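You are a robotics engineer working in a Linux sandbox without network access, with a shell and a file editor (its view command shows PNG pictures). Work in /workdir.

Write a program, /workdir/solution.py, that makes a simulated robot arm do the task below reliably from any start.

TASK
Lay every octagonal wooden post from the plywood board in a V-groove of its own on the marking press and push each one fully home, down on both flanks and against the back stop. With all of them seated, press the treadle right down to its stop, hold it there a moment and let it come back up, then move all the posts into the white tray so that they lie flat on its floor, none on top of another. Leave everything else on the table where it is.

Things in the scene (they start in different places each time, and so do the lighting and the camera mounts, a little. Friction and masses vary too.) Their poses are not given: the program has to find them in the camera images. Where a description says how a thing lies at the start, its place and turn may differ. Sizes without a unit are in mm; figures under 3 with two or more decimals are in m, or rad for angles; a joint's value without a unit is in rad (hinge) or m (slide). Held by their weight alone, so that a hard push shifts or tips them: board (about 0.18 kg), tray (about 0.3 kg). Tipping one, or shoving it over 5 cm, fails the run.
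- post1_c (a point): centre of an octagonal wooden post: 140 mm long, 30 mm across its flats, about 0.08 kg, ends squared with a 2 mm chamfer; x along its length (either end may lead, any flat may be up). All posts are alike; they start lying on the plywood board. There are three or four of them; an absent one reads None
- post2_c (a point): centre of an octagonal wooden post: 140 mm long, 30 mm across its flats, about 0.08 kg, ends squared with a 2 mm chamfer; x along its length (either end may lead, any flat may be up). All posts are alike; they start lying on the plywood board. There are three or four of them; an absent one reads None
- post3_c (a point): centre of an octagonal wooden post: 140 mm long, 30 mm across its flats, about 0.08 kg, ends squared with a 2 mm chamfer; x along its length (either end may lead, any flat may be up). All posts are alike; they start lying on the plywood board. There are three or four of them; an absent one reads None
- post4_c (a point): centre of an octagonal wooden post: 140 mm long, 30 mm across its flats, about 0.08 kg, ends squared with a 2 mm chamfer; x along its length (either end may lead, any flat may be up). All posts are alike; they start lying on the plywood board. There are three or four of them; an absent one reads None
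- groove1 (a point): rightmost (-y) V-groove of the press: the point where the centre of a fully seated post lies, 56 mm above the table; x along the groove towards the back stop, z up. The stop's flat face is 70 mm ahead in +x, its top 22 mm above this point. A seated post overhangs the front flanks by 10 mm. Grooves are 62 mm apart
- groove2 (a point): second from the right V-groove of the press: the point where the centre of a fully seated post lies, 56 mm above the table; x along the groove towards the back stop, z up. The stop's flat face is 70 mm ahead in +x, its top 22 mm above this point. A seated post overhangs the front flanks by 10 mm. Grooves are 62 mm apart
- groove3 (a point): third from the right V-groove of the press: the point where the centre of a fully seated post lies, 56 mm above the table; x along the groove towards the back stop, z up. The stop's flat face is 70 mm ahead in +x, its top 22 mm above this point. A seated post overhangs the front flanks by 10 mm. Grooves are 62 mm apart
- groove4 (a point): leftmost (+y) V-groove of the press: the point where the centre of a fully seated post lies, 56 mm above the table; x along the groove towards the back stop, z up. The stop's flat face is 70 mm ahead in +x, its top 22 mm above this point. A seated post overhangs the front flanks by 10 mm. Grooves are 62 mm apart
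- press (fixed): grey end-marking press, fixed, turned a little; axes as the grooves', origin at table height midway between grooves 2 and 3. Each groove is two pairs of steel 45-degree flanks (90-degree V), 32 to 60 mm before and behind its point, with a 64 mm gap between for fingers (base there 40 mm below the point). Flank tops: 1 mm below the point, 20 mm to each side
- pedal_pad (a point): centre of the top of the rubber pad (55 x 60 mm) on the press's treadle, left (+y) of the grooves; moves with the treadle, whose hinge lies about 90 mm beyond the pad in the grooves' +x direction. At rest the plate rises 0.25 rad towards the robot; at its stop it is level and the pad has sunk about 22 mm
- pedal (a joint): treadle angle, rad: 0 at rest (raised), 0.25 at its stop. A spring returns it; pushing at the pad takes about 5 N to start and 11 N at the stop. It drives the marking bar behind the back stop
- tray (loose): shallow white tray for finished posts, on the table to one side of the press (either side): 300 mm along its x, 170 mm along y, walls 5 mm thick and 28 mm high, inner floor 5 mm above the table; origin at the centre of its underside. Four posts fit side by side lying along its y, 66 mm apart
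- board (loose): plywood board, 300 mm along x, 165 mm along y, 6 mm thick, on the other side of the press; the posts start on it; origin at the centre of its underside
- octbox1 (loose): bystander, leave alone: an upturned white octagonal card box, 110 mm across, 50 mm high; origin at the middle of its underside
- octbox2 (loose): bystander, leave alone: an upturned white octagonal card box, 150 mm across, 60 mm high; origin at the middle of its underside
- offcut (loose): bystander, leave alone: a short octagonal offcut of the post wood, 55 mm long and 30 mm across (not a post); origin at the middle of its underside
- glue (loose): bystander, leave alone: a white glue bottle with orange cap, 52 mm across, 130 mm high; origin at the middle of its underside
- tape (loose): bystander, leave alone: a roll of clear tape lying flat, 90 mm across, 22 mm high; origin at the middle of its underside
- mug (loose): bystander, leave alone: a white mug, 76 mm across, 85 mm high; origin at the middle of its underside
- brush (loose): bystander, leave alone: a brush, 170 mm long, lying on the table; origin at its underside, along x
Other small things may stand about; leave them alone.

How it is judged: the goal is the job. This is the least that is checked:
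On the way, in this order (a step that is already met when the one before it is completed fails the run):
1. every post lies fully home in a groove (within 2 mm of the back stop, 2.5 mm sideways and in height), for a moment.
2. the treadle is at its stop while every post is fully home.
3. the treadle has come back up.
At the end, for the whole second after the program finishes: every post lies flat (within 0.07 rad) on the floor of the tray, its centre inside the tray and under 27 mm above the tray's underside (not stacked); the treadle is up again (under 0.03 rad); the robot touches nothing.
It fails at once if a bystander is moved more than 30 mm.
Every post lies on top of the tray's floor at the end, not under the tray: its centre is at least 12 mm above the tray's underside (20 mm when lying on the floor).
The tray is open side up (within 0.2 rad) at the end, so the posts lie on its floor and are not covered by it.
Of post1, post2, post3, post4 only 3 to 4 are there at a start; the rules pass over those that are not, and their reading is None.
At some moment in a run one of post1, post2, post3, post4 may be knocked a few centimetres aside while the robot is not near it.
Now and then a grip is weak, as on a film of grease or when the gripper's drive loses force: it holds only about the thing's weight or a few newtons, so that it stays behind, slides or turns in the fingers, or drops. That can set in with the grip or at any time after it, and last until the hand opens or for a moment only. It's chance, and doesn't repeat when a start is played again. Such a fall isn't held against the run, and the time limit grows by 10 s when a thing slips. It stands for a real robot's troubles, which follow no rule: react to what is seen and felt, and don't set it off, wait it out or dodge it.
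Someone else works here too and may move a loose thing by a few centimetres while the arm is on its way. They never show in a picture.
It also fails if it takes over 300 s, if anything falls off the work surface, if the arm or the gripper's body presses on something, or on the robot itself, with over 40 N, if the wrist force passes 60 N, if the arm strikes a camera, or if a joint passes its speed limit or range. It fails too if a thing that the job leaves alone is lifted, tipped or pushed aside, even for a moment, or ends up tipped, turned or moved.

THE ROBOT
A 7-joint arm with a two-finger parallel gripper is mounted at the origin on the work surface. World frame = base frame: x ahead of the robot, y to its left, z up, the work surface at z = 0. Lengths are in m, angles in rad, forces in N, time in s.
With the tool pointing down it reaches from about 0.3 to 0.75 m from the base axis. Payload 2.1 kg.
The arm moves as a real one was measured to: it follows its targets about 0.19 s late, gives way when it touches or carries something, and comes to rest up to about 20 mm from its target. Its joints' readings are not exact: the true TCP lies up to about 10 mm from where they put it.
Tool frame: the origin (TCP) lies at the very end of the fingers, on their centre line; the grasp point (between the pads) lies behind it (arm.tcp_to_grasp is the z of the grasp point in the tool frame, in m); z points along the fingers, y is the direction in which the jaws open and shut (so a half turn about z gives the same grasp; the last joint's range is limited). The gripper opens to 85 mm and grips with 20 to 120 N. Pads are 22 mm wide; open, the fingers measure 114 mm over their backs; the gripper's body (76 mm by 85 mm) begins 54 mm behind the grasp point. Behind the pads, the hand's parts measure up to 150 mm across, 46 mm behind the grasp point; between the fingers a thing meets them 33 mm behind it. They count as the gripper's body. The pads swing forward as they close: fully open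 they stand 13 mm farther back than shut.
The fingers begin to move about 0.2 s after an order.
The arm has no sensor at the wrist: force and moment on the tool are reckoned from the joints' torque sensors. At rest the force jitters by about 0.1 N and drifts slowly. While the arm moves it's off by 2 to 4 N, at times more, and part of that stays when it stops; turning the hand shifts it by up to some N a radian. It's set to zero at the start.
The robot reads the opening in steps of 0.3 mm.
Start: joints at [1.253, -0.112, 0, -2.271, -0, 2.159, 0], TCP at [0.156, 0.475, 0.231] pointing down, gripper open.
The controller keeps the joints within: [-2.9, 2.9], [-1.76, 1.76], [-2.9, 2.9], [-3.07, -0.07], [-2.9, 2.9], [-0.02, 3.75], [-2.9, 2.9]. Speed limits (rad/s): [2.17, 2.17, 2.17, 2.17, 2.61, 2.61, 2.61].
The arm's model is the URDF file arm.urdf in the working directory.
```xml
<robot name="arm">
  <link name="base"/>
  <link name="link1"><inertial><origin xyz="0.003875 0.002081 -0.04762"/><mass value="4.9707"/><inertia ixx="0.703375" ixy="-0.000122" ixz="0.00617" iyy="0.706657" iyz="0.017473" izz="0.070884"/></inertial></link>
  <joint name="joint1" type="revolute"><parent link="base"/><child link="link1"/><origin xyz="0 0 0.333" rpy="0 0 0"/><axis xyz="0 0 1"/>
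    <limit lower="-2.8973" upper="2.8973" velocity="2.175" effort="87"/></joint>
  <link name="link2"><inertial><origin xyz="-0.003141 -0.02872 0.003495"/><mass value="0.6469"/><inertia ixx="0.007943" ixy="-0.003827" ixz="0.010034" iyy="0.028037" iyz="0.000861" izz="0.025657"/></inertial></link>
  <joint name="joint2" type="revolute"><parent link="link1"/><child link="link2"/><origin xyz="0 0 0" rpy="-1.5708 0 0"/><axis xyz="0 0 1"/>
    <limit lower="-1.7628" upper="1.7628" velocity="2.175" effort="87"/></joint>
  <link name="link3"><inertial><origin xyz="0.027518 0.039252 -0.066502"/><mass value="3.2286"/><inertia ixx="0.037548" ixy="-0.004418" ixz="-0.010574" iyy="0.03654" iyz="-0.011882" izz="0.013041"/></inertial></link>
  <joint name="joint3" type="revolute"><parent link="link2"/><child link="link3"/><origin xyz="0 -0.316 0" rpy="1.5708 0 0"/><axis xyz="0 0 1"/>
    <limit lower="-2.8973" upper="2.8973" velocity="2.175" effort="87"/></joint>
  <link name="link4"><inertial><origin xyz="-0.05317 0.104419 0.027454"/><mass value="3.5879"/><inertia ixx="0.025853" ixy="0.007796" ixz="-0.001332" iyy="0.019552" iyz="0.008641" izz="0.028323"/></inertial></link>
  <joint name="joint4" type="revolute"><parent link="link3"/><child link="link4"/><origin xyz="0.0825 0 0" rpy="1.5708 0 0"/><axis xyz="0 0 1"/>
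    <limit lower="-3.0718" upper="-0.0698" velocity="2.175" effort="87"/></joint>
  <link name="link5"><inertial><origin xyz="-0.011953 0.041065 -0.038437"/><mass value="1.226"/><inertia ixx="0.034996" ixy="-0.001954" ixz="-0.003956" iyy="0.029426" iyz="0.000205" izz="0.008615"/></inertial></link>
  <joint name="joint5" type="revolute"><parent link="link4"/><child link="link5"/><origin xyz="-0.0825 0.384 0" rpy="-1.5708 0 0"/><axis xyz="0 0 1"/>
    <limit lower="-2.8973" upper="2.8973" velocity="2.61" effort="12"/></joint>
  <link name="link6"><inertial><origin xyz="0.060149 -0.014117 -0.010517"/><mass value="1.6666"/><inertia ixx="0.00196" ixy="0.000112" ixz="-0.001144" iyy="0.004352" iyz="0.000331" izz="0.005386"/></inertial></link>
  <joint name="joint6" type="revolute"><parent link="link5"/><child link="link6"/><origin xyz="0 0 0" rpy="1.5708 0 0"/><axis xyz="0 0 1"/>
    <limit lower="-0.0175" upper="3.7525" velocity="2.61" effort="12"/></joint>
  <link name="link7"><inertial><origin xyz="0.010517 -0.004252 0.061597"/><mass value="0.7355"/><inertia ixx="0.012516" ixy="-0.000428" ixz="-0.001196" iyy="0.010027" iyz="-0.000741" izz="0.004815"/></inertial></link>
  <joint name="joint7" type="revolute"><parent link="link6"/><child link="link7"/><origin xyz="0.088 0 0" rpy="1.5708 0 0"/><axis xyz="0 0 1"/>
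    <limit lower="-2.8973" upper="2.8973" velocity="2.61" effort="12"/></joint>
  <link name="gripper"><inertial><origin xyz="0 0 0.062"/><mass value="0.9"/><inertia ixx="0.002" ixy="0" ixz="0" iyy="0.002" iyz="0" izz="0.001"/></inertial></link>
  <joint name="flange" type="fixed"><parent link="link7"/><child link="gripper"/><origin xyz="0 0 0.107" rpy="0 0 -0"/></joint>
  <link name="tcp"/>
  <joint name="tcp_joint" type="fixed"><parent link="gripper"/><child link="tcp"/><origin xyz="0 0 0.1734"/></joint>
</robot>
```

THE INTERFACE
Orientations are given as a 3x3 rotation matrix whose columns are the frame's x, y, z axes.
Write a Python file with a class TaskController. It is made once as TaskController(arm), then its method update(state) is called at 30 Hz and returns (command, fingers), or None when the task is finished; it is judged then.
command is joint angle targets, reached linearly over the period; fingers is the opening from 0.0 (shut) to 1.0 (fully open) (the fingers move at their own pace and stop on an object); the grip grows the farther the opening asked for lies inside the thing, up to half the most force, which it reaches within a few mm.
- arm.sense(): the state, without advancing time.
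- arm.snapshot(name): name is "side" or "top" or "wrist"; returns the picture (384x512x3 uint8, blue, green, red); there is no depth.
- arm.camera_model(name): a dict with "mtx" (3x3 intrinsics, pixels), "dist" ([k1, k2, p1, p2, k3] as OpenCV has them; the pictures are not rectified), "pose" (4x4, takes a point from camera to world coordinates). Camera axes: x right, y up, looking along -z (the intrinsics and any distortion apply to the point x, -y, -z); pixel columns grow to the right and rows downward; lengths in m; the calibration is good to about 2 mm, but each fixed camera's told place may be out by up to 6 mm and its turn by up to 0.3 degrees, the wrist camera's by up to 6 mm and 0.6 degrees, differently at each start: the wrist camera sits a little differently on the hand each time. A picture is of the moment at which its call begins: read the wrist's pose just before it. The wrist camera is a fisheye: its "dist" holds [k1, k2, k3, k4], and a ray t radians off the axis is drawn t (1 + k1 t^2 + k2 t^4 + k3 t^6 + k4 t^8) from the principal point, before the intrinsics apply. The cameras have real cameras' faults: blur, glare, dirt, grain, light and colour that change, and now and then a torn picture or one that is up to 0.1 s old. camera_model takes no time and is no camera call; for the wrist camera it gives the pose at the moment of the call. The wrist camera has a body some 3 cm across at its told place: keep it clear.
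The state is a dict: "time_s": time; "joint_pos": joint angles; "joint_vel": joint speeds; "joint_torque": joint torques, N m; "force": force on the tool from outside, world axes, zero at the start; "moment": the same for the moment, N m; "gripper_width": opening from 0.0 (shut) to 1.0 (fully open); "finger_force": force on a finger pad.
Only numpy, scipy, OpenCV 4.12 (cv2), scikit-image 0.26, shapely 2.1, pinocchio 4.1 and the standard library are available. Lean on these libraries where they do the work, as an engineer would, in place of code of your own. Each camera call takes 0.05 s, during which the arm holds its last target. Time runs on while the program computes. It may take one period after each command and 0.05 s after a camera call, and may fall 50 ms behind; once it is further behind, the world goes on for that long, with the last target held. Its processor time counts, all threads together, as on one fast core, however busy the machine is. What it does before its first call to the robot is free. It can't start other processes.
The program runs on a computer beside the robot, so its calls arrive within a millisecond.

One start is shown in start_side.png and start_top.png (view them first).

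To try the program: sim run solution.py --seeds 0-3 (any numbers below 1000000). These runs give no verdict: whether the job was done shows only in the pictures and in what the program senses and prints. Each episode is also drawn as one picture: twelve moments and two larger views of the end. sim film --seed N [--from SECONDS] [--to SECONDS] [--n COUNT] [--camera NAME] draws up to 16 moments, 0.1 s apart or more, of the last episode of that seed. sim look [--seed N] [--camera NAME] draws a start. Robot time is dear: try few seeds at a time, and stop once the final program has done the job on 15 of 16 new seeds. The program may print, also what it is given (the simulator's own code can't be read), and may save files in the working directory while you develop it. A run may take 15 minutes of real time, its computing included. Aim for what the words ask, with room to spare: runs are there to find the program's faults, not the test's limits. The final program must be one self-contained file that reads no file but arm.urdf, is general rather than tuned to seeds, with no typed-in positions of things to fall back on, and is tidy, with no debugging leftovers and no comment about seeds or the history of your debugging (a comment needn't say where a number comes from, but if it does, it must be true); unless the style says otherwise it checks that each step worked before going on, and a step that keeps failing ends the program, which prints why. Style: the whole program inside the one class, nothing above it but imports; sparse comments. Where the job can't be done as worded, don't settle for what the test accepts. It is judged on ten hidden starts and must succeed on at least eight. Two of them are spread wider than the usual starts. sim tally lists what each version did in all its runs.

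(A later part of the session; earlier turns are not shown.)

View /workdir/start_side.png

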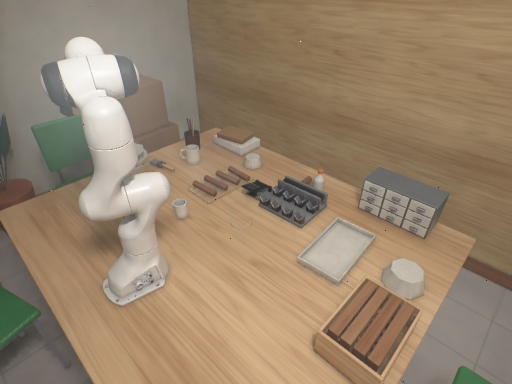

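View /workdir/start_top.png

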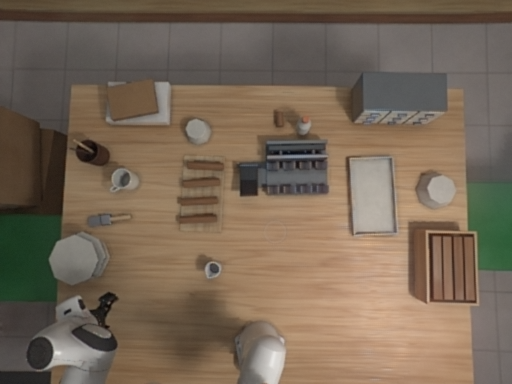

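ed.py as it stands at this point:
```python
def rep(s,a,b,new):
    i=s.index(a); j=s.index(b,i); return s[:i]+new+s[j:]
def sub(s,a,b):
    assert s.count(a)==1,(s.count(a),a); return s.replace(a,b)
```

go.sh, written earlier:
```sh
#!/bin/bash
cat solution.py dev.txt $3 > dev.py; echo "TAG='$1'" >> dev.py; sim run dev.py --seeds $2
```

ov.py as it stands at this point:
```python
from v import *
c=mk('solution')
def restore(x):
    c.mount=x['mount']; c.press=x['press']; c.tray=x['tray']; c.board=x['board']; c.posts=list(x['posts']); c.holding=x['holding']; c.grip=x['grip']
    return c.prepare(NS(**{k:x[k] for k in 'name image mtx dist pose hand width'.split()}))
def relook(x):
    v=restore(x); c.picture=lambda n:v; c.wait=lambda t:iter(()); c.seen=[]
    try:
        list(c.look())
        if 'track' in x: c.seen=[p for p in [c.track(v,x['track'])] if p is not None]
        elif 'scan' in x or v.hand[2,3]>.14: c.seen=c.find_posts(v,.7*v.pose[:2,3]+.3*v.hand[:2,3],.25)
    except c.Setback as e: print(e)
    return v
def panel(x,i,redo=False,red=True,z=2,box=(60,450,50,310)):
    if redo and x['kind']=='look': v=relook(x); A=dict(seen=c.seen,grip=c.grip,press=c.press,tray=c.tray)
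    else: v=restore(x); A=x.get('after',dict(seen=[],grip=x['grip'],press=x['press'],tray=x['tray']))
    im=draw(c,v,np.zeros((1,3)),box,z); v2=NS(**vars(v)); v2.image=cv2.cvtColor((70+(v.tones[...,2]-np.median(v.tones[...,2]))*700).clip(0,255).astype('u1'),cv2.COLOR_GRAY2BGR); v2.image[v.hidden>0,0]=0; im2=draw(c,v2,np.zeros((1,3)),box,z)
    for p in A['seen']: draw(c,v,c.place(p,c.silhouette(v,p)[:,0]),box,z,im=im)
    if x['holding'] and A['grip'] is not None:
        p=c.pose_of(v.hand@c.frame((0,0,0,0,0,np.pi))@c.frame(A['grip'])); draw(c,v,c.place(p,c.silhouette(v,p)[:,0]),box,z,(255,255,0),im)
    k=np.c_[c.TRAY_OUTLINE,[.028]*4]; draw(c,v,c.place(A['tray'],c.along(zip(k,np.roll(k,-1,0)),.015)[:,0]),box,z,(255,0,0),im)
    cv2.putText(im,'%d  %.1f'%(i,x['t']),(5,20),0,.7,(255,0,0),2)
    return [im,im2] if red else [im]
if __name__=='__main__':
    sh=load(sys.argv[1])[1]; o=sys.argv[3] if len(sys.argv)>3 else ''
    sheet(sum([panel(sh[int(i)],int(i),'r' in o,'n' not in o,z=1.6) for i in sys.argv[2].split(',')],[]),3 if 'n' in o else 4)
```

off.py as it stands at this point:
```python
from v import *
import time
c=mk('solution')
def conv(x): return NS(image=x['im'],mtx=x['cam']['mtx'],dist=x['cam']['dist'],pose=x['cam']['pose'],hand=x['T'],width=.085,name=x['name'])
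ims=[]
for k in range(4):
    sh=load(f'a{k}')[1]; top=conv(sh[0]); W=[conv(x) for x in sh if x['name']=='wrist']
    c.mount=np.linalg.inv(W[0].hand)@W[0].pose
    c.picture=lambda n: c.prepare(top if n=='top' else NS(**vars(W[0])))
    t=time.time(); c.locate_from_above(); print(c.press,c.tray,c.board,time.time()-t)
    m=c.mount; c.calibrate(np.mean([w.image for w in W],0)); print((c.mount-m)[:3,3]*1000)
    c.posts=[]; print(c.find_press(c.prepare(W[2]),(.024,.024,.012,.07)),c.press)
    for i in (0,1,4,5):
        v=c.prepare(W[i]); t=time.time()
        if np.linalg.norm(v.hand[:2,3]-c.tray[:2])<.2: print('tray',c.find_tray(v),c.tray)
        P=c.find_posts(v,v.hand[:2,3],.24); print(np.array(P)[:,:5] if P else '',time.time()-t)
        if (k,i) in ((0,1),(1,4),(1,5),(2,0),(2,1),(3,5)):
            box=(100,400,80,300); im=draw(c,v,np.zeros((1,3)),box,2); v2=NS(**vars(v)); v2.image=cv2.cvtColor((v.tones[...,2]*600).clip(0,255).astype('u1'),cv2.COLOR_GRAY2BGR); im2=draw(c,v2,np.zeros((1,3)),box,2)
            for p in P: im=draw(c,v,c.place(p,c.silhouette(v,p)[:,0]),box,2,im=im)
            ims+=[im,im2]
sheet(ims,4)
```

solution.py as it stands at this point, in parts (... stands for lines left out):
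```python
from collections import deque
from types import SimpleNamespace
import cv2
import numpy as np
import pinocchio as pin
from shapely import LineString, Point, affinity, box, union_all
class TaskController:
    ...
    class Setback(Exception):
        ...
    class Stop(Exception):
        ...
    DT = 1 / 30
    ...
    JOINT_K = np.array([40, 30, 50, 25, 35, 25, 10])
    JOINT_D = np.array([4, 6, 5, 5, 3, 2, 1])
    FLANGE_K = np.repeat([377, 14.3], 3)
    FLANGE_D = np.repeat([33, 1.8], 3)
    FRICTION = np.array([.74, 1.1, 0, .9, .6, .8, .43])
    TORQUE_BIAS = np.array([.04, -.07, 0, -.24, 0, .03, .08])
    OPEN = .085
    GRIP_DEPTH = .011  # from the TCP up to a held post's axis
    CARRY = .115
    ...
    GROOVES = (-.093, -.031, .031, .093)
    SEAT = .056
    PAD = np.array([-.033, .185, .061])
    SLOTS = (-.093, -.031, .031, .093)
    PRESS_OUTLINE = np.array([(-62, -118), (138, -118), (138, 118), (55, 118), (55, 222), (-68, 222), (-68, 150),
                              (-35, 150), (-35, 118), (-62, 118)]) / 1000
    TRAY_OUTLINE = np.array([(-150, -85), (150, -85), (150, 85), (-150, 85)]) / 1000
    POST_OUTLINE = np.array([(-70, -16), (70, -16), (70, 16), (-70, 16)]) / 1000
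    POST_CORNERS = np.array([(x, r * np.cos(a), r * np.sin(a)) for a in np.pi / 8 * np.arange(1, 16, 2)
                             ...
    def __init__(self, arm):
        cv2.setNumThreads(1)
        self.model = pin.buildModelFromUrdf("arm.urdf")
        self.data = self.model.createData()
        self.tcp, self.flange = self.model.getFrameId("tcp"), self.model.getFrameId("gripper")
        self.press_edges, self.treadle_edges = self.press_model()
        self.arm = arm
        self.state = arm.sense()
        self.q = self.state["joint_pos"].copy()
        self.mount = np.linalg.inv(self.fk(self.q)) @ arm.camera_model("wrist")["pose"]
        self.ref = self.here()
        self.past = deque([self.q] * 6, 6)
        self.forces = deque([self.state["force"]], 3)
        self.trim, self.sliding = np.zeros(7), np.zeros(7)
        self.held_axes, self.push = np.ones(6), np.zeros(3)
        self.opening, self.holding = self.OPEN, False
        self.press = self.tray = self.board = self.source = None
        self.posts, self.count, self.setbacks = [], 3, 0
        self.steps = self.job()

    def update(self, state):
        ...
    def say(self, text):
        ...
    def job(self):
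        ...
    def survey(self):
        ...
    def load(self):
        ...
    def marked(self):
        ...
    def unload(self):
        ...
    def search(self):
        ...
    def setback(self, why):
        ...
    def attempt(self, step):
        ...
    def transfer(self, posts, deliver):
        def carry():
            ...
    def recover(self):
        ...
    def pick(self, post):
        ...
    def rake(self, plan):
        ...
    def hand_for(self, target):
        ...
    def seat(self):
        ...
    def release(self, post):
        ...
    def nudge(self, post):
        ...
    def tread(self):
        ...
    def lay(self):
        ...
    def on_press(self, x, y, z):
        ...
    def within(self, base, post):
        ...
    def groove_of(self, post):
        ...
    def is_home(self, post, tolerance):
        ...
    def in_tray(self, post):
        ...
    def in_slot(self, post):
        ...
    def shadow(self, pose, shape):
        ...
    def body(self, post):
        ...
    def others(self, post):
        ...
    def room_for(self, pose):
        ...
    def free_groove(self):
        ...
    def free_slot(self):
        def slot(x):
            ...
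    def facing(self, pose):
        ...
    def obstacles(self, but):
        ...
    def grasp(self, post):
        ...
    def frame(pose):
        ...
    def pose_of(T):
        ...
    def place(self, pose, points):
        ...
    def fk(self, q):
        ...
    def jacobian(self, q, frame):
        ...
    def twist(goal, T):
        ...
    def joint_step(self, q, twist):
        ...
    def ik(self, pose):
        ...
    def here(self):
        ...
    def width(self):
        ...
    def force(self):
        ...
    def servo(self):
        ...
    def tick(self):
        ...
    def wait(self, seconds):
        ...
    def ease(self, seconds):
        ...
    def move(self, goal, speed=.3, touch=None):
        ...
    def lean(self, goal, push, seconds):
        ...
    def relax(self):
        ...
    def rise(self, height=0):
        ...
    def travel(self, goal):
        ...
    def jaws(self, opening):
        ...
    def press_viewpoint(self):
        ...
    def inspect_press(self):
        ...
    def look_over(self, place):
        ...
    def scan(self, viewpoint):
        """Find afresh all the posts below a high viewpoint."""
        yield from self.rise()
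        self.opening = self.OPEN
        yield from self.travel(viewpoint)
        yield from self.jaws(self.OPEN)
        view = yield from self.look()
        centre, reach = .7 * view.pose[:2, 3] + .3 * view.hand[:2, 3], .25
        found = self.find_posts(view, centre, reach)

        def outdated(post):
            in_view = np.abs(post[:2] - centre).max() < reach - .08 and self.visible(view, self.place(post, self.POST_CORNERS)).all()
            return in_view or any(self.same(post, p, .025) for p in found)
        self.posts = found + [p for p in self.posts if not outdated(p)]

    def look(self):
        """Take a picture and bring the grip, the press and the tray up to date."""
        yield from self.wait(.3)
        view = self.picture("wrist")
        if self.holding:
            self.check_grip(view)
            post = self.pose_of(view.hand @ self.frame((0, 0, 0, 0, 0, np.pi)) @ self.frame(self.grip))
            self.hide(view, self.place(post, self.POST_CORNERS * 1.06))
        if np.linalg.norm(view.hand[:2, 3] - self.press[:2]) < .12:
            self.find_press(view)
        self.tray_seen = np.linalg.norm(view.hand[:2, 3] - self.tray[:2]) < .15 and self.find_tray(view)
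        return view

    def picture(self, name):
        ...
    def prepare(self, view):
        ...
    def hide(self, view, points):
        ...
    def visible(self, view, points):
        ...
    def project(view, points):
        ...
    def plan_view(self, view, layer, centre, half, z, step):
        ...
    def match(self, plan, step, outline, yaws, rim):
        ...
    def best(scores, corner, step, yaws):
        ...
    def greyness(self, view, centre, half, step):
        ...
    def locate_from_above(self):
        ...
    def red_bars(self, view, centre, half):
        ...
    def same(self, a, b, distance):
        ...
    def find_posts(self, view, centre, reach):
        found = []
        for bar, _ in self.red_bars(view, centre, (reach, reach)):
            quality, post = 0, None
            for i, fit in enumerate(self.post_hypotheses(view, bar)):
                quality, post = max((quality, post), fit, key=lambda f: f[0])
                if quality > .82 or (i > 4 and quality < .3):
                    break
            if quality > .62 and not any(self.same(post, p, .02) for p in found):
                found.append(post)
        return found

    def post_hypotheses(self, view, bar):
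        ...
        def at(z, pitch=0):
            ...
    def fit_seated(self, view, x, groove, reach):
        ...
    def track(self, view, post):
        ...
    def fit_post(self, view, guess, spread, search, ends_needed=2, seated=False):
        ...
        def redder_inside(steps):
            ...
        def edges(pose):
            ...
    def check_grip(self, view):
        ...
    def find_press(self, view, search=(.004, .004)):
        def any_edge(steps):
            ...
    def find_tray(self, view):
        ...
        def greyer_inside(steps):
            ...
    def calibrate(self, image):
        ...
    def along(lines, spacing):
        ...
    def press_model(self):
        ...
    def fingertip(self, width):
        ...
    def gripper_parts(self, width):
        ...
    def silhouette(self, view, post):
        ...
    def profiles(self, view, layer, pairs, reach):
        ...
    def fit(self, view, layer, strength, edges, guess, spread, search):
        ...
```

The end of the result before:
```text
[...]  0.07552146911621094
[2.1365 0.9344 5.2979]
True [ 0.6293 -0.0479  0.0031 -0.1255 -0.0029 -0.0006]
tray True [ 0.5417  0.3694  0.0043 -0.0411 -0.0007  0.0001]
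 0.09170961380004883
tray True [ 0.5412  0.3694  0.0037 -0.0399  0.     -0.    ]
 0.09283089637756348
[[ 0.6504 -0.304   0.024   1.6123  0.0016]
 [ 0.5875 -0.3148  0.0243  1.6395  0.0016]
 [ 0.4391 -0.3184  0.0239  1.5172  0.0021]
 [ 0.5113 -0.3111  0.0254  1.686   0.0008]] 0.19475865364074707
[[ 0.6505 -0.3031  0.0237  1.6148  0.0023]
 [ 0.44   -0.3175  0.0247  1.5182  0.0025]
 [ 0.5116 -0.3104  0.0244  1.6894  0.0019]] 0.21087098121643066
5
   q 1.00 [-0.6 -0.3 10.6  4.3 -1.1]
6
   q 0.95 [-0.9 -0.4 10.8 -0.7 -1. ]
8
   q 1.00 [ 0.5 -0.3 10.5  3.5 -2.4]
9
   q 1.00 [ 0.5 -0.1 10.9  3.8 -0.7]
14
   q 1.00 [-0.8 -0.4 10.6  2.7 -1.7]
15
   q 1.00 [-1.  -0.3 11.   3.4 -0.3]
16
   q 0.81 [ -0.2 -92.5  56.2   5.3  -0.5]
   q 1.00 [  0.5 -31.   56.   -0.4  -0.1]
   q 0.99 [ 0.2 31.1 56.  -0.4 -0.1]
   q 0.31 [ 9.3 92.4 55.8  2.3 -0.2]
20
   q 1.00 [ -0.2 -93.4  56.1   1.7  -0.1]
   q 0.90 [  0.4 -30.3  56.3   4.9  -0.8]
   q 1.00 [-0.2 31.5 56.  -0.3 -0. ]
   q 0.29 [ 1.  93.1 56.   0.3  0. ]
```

```bash
cd /workdir; python3 - <<'E'
from ed import *
s=open('solution.py').read()
s=sub(s,'''        found = self.find_posts(view, centre, reach)
''','''        fits = self.find_posts(view, centre, reach)
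''')
s=rep(s,"        def outdated(post):","    def look(self)",'''        def outdated(post):
            in_view = np.abs(post[:2] - centre).max() < reach - .08 and self.visible(view, self.place(post, self.POST_CORNERS)).all()
            return in_view or any(self.same(post, p, .025) for _, p in fits)
        self.posts = [p for p in self.posts if not outdated(p)]
        for quality, post in fits:
            if quality > .8 or len(self.posts) < self.count:
                self.posts.append(post)

''')
s=sub(s,'''            if quality > .62 and not any(self.same(post, p, .02) for p in found):
                found.append(post)
        return found
''','''            if quality > .6 and self.post_coloured(view, post) and not any(self.same(post, p, .02) for _, p in found):
                found.append((quality, post))
        return sorted(found, key=lambda f: -f[0])

    def post_coloured(self, view, post):
        """Whether it is as warm as the table and redder all along, as the offcut and the press are not."""
        table = view.tones[20:220:3, 90:420:3].reshape(-1, 3)
        table = np.median(table[table[:, 1] > np.percentile(table[:, 1], 35)], 0)
        axis = self.place(post, np.outer(np.linspace(-.062, .062, 25), (1, 0, 0)))
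        u, v = np.int32(self.project(view, axis[self.visible(view, axis)]) + .5).T
        if len(u) < 12:
            return False
        _, warmth, red = (view.tones[v, u] - table).T
        low, high = np.percentile(red, (20, 80))
        self.cc = (low, high, np.median(warmth) / table[1], np.percentile(_, (20, 80)))
        return low > max(.025, .4 * high) and np.median(warmth) > -.4 * table[1]
''')
s=sub(s,"self.posts, self.count, self.setbacks = [], 3, 0","self.posts, self.count, self.setbacks = [], 4, 0")
open('solution.py','w').write(s)
d=open('dev.txt').read()
d=sub(d,"        for p in r: s.tell(p)\n","        for q,p in r: s.tell(p); s.ev[-1]+=' q %.2f'%q\n")
open('dev.txt','w').write(d)
o=open('ov.py').read()
o=sub(o,"c.seen=c.find_posts(v,.7*v.pose[:2,3]+.3*v.hand[:2,3],.25)","c.seen=[p for q,p in c.find_posts(v,.7*v.pose[:2,3]+.3*v.hand[:2,3],.25)]")
open('ov.py','w').write(o)
o=open('off.py').read()
o=o[:o.index("        P=c.find_posts")]+"        for q,p in c.find_posts(v,v.hand[:2,3],.24): c.post_coloured(v,p); print(k,i,'%.2f'%q,p[:5],np.hstack(c.cc).round(2))\n"
open('off.py','w').write(o)
E
python3 off.py | grep '^[0-9]'; ./go.sh d 0-1; cat d/d_0.txt
```

```text
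0 0 0.96 [ 0.3717  0.3206  0.0196  1.6315 -0.0022] [ 0.12  0.13  0.03 -0.26 -0.23]
0 0 0.96 [ 0.296   0.3141  0.02    1.5085 -0.0009] [ 0.16  0.19  0.28 -0.37 -0.31]
0 0 0.96 [ 0.4439  0.3088  0.0208  1.5591 -0.0011] [ 0.09  0.11  0.09 -0.28 -0.24]
0 0 0.96 [ 0.5129  0.3248  0.0203  1.6217 -0.0017] [ 0.09  0.11  0.12 -0.28 -0.23]
0 1 0.96 [ 0.5118  0.3222  0.0239  1.6194 -0.0025] [ 0.09  0.11  0.16 -0.29 -0.25]
0 1 0.95 [ 0.2952  0.3143  0.0183  1.4988 -0.0021] [ 0.17  0.2   0.28 -0.36 -0.31]
0 1 0.90 [ 0.4428  0.3094  0.0212  1.5656 -0.0025] [ 0.09  0.11  0.09 -0.3  -0.24]
1 0 0.96 [ 0.5413  0.2716  0.026   1.591  -0.0014] [ 0.07  0.08  0.23 -0.18 -0.15]
1 0 0.96 [ 0.6151  0.2783  0.0273  1.6044 -0.0004] [ 0.06  0.07  0.2  -0.15 -0.09]
1 0 0.96 [ 0.4754  0.2643  0.0252  1.4745 -0.0006] [ 0.07  0.08  0.16 -0.16 -0.13]
1 0 0.96 [ 0.3987  0.2732  0.0228  1.6413 -0.0004] [ 0.06  0.08  0.06 -0.12 -0.08]
1 1 0.96 [ 0.5401  0.2718  0.0257  1.5922 -0.0027] [ 0.07  0.08  0.26 -0.12 -0.1 ]
1 1 0.96 [ 0.4744  0.2642  0.0249  1.4755 -0.0009] [ 0.07  0.08  0.19 -0.1  -0.07]
2 0 0.96 [ 0.6161  0.3443  0.026   1.3983 -0.002 ] [ 0.06  0.07  0.1  -0.15 -0.12]
2 0 0.96 [ 0.5408  0.3596  0.0256  1.4444 -0.0015] [ 0.05  0.07  0.   -0.14 -0.04]
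2 0 0.96 [ 0.4714  0.3548  0.0263  1.4496 -0.0008] [ 0.05  0.06  0.01 -0.11 -0.06]
3 4 0.96 [ 0.6504 -0.304   0.024   1.6123  0.0016] [ 0.07  0.08  0.1  -0.45 -0.38]
3 4 0.96 [ 0.5875 -0.3148  0.0243  1.6395  0.0016] [ 0.07  0.07  0.03 -0.33 -0.28]
3 4 0.96 [ 0.4391 -0.3184  0.0239  1.5172  0.0021] [ 0.06  0.06  0.07 -0.3  -0.28]
3 4 0.92 [ 0.5113 -0.3111  0.0254  1.686   0.0008] [ 0.06  0.07  0.07 -0.29 -0.28]
3 5 0.96 [ 0.6505 -0.3031  0.0237  1.6148  0.0023] [ 0.08  0.09  0.13 -0.53 -0.46]
3 5 0.96 [ 0.44   -0.3175  0.0247  1.5182  0.0025] [ 0.06  0.06  0.1  -0.29 -0.26]
3 5 0.96 [ 0.5116 -0.3104  0.0244  1.6894  0.0019] [ 0.06  0.07  0.07 -0.3  -0.28]
seed 0: ran (298.73 s, 4.83 s of it while the program computed)
  peaks (forces smoothed over 0.04 s; joint_speed as a share of its limit): {'wrist_N': 15.78, 'joint_speed': 0.52}
  printed:
      6.1 s  4 posts found
    109.0 s  the post slipped from the fingers
    139.7 s  nudge [ -0.1 -89.8  62.7  -2.9  -0.9   3.8]
    145.2 s  nudge [-1.  31.4 56.1 -0.8 -0.2 -0. ]
    150.1 s  nudge [ -1.3 -30.9  56.2  -0.3  -0.3   0. ]
    184.7 s  nudge [ -0.1 -89.9  62.8  -2.5  -0.9   4. ]
    190.2 s  nudge [-1.1 31.2 56.2 -0.7 -0.2 -0. ]
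    195.1 s  nudge [ -1.4 -30.9  56.2  -0.4  -0.2   0. ]
    297.0 s  stopped: out of time
    saved d_1
seed 1: ran (166.62 s, 5.53 s of it while the program computed)
  peaks (forces smoothed over 0.04 s; joint_speed as a share of its limit): {'wrist_N': 38.37, 'joint_speed': 0.61}; upsets: ['post3 knocked at 44.2 s']
  printed:
      5.5 s  4 posts found
     54.7 s  nudge [ -8.2 -31.3  56.3  -2.4  -0.3  -0. ]
     61.7 s  nudge [-1.  31.1 56.2 -1.2 -0.2  0. ]
     67.2 s  nudge [ -1.3 -93.2  56.2  -1.7  -0.3   0. ]
     72.1 s  nudge [ -1.2 -31.6  56.2  -2.1  -0.3  -0. ]
     83.7 s  treadle down 16.0 mm under 37.7 N, the last 7 N moved it 0.2 mm
     85.1 s  the treadle did not reach its stop
     91.3 s  nudge [ -1.2 -93.4  56.2   0.   -0.2   0. ]
     98.4 s  nudge [ -1.6 -93.4  56.2   0.4  -0.1   0. ]
    103.9 s  nudge [ -1.4 -31.6  56.2  -4.3  -0.4  -0. ]
    115.6 s  treadle down 15.9 mm under 38.1 N, the last 7 N moved it 0.2 mm
    117.0 s  the treadle did not reach its stop
    134.2 s  nudge [ -1.3 -93.5  56.3  -0.7  -0.2   0. ]
    141.1 s  nudge [ -1.2 -31.5  56.2  -4.   -0.4  -0. ]
    146.6 s  nudge [ -1.4 -93.3  56.2   0.1  -0.1   0. ]
    158.3 s  treadle down 16.0 mm under 36.9 N, the last 7 N moved it 0.2 mm
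    159.7 s  the treadle did not reach its stop
    164.8 s  stopped: the treadle could not be worked with every post home
    saved d_0
seed 0 drawn, picture: /workdir/pics/film_10_0.png
seed 1 drawn, picture: /workdir/pics/film_10_1.png
2 run
  2.9 mount [-0.8 -3.2  3.5]
  5.5 look#3 at [ 357.5  372.   170.  1570.8    0. ] press [439.5 -72.5   1.1 -82.9  -0.4  -2.1] tray [ 390. -310.    0.    0.] False grip  known 0
  5.5       loose [ 293.3  312.1   22.  1505.9   -0.3] q 0.96
  5.5       loose [ 369.5  318.6   23.3 1630.5   -0.7] q 0.96
  5.5       loose [ 440.5  306.3   24.4 1553.3   -0.6] q 0.96
  5.5       loose [ 508.9  320.9   25.  1621.1   -0.5] q 0.96
  5.5 SAY 4 posts found
  7.7 look#4 at [ 369.5  318.6   59.3 1630.5   -0.7] press [439.5 -72.5   1.1 -82.9  -0.4  -2.1] tray [ 390. -310.    0.    0.] False grip  known 4
  7.7       loose [ 369.9  318.7   22.3 1632.6   -2. ]
 13.3 look#6 at [ 426.5 -164.    97.1  -87.     0. ] press [441.3 -74.3   0.2 -79.3   0.1   0.9] tray [ 395.5 -326.4    4.   -13.1] True grip [-0.1 -0.8  9.5  6.1 -6.9] known 3
 20.1 look#7 at [ 440.5  306.3   60.4 1553.3   -0.6] press [441.3 -74.3   0.2 -79.3   0.1   0.9] tray [ 395.5 -326.4    4.   -13.1] False grip  known 4
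 20.1       loose [ 441.9  307.5   23.3 1559.    -2. ]
 25.5 look#9 at [ 433.4 -104.5   96.   -83.9    0. ] press [440.2 -73.9   1.3 -79.9   1.    0.7] tray [ 395.5 -326.4    4.   -13.1] False grip [ 0.1 -0.8 10.   2.7 -5.4] known 3
 32.4 look#10 at [ 508.9  320.9   61.  1621.1   -0.5] press [440.2 -73.9   1.3 -79.9   1.    0.7] tray [ 395.5 -326.4    4.   -13.1] False grip  known 4
 32.4       loose [ 509.9  323.1   23.9 1625.2   -1.4]
 37.7 look#12 at [437.8 -42.2  97.2 -83.4   0. ] press [438.9 -73.2   1.4 -83.3  -1.1   0.1] tray [ 395.5 -326.4    4.   -13.1] False grip [-0.6 -0.8  9.9  1.4 -4.8] known 3
 44.4 look#13 at [ 293.3  312.1   58.  1505.9   -0.3] press [438.9 -73.2   1.4 -83.3  -1.1   0.1] tray [ 395.5 -326.4    4.   -13.1] False grip  known 4
 44.4       loose [ 293.3  310.9   21.4 1501.5   -1.9]
 49.6 look#15 at [440.5  20.5  96.6 -84.9   0. ] press [437.3 -72.4   1.8 -85.1  -1.4  -0.5] tray [ 395.5 -326.4    4.   -13.1] False grip [ 0.4 -0.6 11.   1.3 -1.5] known 3
 54.7 look#16 at [498.6 -57.5 151.8 -85.1   0. ] press [439.9 -72.4   0.1 -81.6  -0.2  -0.1] tray [ 395.5 -326.4    4.   -13.1] False grip  known 4
 54.7       groove [-0.9 -0.1  0.2 -1.  -0.2] q 1.00
 54.7       groove [-8.2 -0.3  0.3 -2.4 -0.3] q 0.89
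 54.7       groove [-0.4  0.3  0.1 -0.3 -0.2] q 0.87
 54.7       groove [-0.6  0.2  0.2 -0.8 -0.3] q 0.84
 54.7 SAY nudge [ -8.2 -31.3  56.3  -2.4  -0.3  -0. ]
 61.7 look#17 at [501.3 -57.3 150.1 -81.6   0. ] press [440.1 -72.2  -0.6 -81.2   0.2   1.8] tray [ 395.5 -326.4    4.   -13.1] False grip  known 4
 61.7       groove [-1.   0.1  0.2 -1.2 -0.2] q 1.00
 61.7       groove [-1.3 -0.2  0.2 -1.7 -0.3] q 0.90
 61.7       groove [-0.7  0.2  0.1 -1.3 -0.1] q 0.90
 61.7       groove [-1.2 -0.6  0.2 -2.1 -0.3] q 0.87
 61.7 SAY nudge [-1.  31.1 56.2 -1.2 -0.2  0. ]
 67.2 SAY nudge [ -1.3 -93.2  56.2  -1.7  -0.3   0. ]
 72.1 SAY nudge [ -1.2 -31.6  56.2  -2.1  -0.3  -0. ]
 78.0 look#18 at [501.5 -57.4 149.5 -81.2   0. ] press [440.  -72.   -0.6 -81.1   0.1   2.1] tray [ 395.5 -326.4    4.   -13.1] False grip  known 4
 78.0       groove [-0.9 -0.1  0.2 -1.4 -0.2] q 0.94
 78.0       groove [-1.4 -0.2  0.2 -0.6 -0.2] q 0.94
 78.0       groove [  0.1   1.4   6.3 -11.5  -0.4] q 0.88
 78.0       groove [-0.8  0.2  0.1 -0.5 -0.1] q 0.87
 83.7 SAY treadle down 16.0 mm under 37.7 N, the last 7 N moved it 0.2 mm
 85.1 SAY the treadle did not reach its stop
 87.9 look#19 at [ 422.1  165.   170.  1570.8    0. ] press [440.  -72.   -0.6 -81.1   0.1   2.1] tray [ 395.5 -326.4    4.   -13.1] False grip  known 4
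 87.9       groove [-5.7  0.6  0.  -1.6 -0.5] q 0.90
 87.9       groove [-5.6  0.8  0.1 -2.  -0.4] q 0.90
 90.2 look#20 at [501.5 -57.2 149.5 -81.1   0. ] press [440.1 -72.   -0.6 -80.8   0.4   1.4] tray [ 395.5 -326.4    4.   -13.1] False grip  known 4
 90.2       groove [-1.3 -0.6  0.3 -1.1 -0.3] q 0.94
 90.2       groove [ -0.1   1.    5.6 -16.5   0.3] q 0.91
 90.2       groove [-1.  -0.   0.1 -0.5 -0.2] q 0.88
 90.2       groove [-0.8  0.3  0.1  0.9 -0.2] q 0.84
 91.3 look#21 at [501.6 -57.2 149.4 -80.8   0. ] press [440.  -72.1  -0.4 -81.4   0.1   1.1] tray [ 395.5 -326.4    4.   -13.1] False grip  known 4
 91.3       groove [-1.2 -0.4  0.2  0.  -0.2] q 0.97
 91.3       groove [-0.7  0.1  0.2 -0.3 -0.3] q 0.96
 91.3       groove [  0.3   1.7   6.8 -16.3   0.7] q 0.92
 91.3       groove [-0.9  0.4  0.1  0.9 -0.2] q 0.84
 91.3 SAY nudge [ -1.2 -93.4  56.2   0.   -0.2   0. ]
 98.4 look#22 at [501.5 -57.2 149.6 -81.4   0. ] press [440.1 -72.1  -0.7 -80.7   0.1   2.2] tray [ 395.5 -326.4    4.   -13.1] False grip  known 4
 98.4       groove [-0.9  0.1  0.2  2.  -0.3] q 0.90
 98.4       groove [-1.6 -0.4  0.2  0.4 -0.1] q 0.87
 98.4       groove [-1.4 -0.6  0.2 -4.3 -0.4] q 0.87
 98.4       groove [-0.7  0.3  0.1  0.9 -0.2] q 0.87
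 98.4 SAY nudge [ -1.6 -93.4  56.2   0.4  -0.1   0. ]
103.9 SAY nudge [ -1.4 -31.6  56.2  -4.3  -0.4  -0. ]
109.9 look#23 at [501.5 -57.4 149.3 -80.7   0. ] press [440.1 -72.   -0.6 -81.3   0.3   1.7] tray [ 395.5 -326.4    4.   -13.1] False grip  known 4
109.9       groove [-1.3 -0.7  0.2 -2.7 -0.3] q 0.97
109.9       groove [-1.  -0.1  0.2 -1.8 -0.2] q 0.96
109.9       groove [-0.8  0.3  0.1 -0.5 -0.1] q 0.90
109.9       groove [-1.6 -0.   0.1 -1.8 -0.3] q 0.84
115.6 SAY treadle down 15.9 mm under 38.1 N, the last 7 N moved it 0.2 mm
117.0 SAY the treadle did not reach its stop
119.7 look#24 at [ 422.3  164.9  170.  1570.8    0. ] press [440.1 -72.   -0.6 -81.3   0.3   1.7] tray [ 395.5 -326.4    4.   -13.1] False grip  known 4
119.7       groove [-5.8  0.5  0.  -1.9 -0.5] q 1.00
119.7       groove [-5.7  0.7  0.1 -3.9 -0.4] q 0.90
122.2 look#25 at [501.6 -57.2 149.4 -81.3   0. ] press [440.1 -72.1  -0.5 -80.5   0.1   1.2] tray [ 395.5 -326.4    4.   -13.1] False grip  known 4
122.2       groove [-0.9  0.   0.1 -1.7 -0.2] q 0.96
122.2       groove [ 0.8 -0.2  6.2  5.8 -0.6] q 0.93
122.2       groove [-1.1 -0.5  0.3 -3.1 -0.4] q 0.90
122.2       groove [-1.2 -0.5  0.2 -0.1 -0.2] q 0.87
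123.4 look#26 at [501.5 -57.2 149.5 -80.5   0. ] press [440.3 -72.   -0.8 -80.2   0.2   2.2] tray [ 395.5 -326.4    4.   -13.1] False grip  known 4
123.4       groove [-1.1 -0.   0.2 -1.5 -0.2] q 1.00
123.4       groove [  0.    1.3   6.9 -18.1   0.2] q 0.92
123.4       groove [-1.8 -0.7  0.2  0.4 -0.1] q 0.87
123.4       loose [ 448.5   20.    62.4 3070.1    1.3] q 0.86
125.5 look#27 at [448.5  20.   98.4 -71.5  -1.3] press [437.5 -72.    1.5 -82.9  -1.6  -1.3] tray [ 395.5 -326.4    4.   -13.1] False grip  known 4
125.5       groove [ 0.3 -0.1  0.1 -0.7 -0.3]
129.1 look#29 at [438.5  21.8  96.5 -82.8  -0. ] press [437.3 -72.2   1.4 -85.6  -1.   -0.9] tray [ 395.5 -326.4    4.   -13.1] False grip [ 0.3 -0.6 10.8  1.6 -2.5] known 3
134.2 look#30 at [498.7 -57.3 151.4 -85.6   0. ] press [439.9 -72.1  -0.3 -81.4   0.1   0.7] tray [ 395.5 -326.4    4.   -13.1] False grip  known 4
134.2       groove [-1.3 -0.5  0.3 -0.7 -0.2] q 1.00
134.2       groove [-0.9 -0.5  0.3 -3.8 -0.4] q 0.87
134.2       groove [-0.4  0.3  0.1  0.8 -0.2] q 0.84
134.2       groove [-0.6 -0.2  0.2 -2.  -0.3] q 0.84
134.2 SAY nudge [ -1.3 -93.5  56.3  -0.7  -0.2   0. ]
141.1 look#31 at [501.4 -57.2 149.7 -81.4   0. ] press [440.1 -72.2  -0.4 -81.6  -0.1   1.5] tray [ 395.5 -326.4    4.   -13.1] False grip  known 4
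141.1       groove [-1.   0.2  0.2  1.7 -0.2] q 1.00
141.1       groove [-1.2 -0.5  0.2 -4.  -0.4] q 0.94
141.1       groove [-0.5  0.2  0.2  0.6 -0.2] q 0.94
141.1       groove [-1.4 -0.3  0.2  0.1 -0.1] q 0.90
141.1 SAY nudge [ -1.2 -31.5  56.2  -4.   -0.4  -0. ]
146.6 SAY nudge [ -1.4 -93.3  56.2   0.1  -0.1   0. ]
152.6 look#32 at [501.5 -57.4 149.6 -81.6   0. ] press [440.  -72.2  -0.4 -80.9   0.3   1.4] tray [ 395.5 -326.4    4.   -13.1] False grip  known 4
152.6       groove [-0.8  0.1  0.2  0.3 -0.2] q 0.90
152.6       groove [-1.4 -0.3  0.2  0.2 -0.1] q 0.90
152.6       groove [-1.3 -0.5  0.2 -4.7 -0.4] q 0.90
152.6       groove [-0.6  0.3  0.1  0.9 -0.2] q 0.84
158.3 SAY treadle down 16.0 mm under 36.9 N, the last 7 N moved it 0.2 mm
159.7 SAY the treadle did not reach its stop
162.5 look#33 at [ 422.1  164.7  170.  1570.8    0. ] press [440.  -72.2  -0.4 -80.9   0.3   1.4] tray [ 395.5 -326.4    4.   -13.1] False grip  known 4
162.5       groove [-5.5  0.9  0.  -2.  -0.7] q 0.97
162.5       groove [-5.5  1.   0.  -2.7 -0.4] q 0.94
164.8 look#34 at [501.4 -57.4 149.6 -80.9   0. ] press [440.1 -72.1  -0.3 -80.7  -0.2   1. ] tray [ 395.5 -326.4    4.   -13.1] False grip  known 4
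164.8       groove [-1.2 -0.4  0.2 -1.1 -0.3] q 0.97
164.8       groove [-1.1 -0.5  0.2 -4.5 -0.4] q 0.84
164.8       groove [-0.5  0.4  0.1  0.7 -0.2] q 0.84
164.8       groove [-0.7  0.1  0.2 -0.4 -0.3] q 0.84
164.8 SAY stopped: the treadle could not be worked with every post home
```

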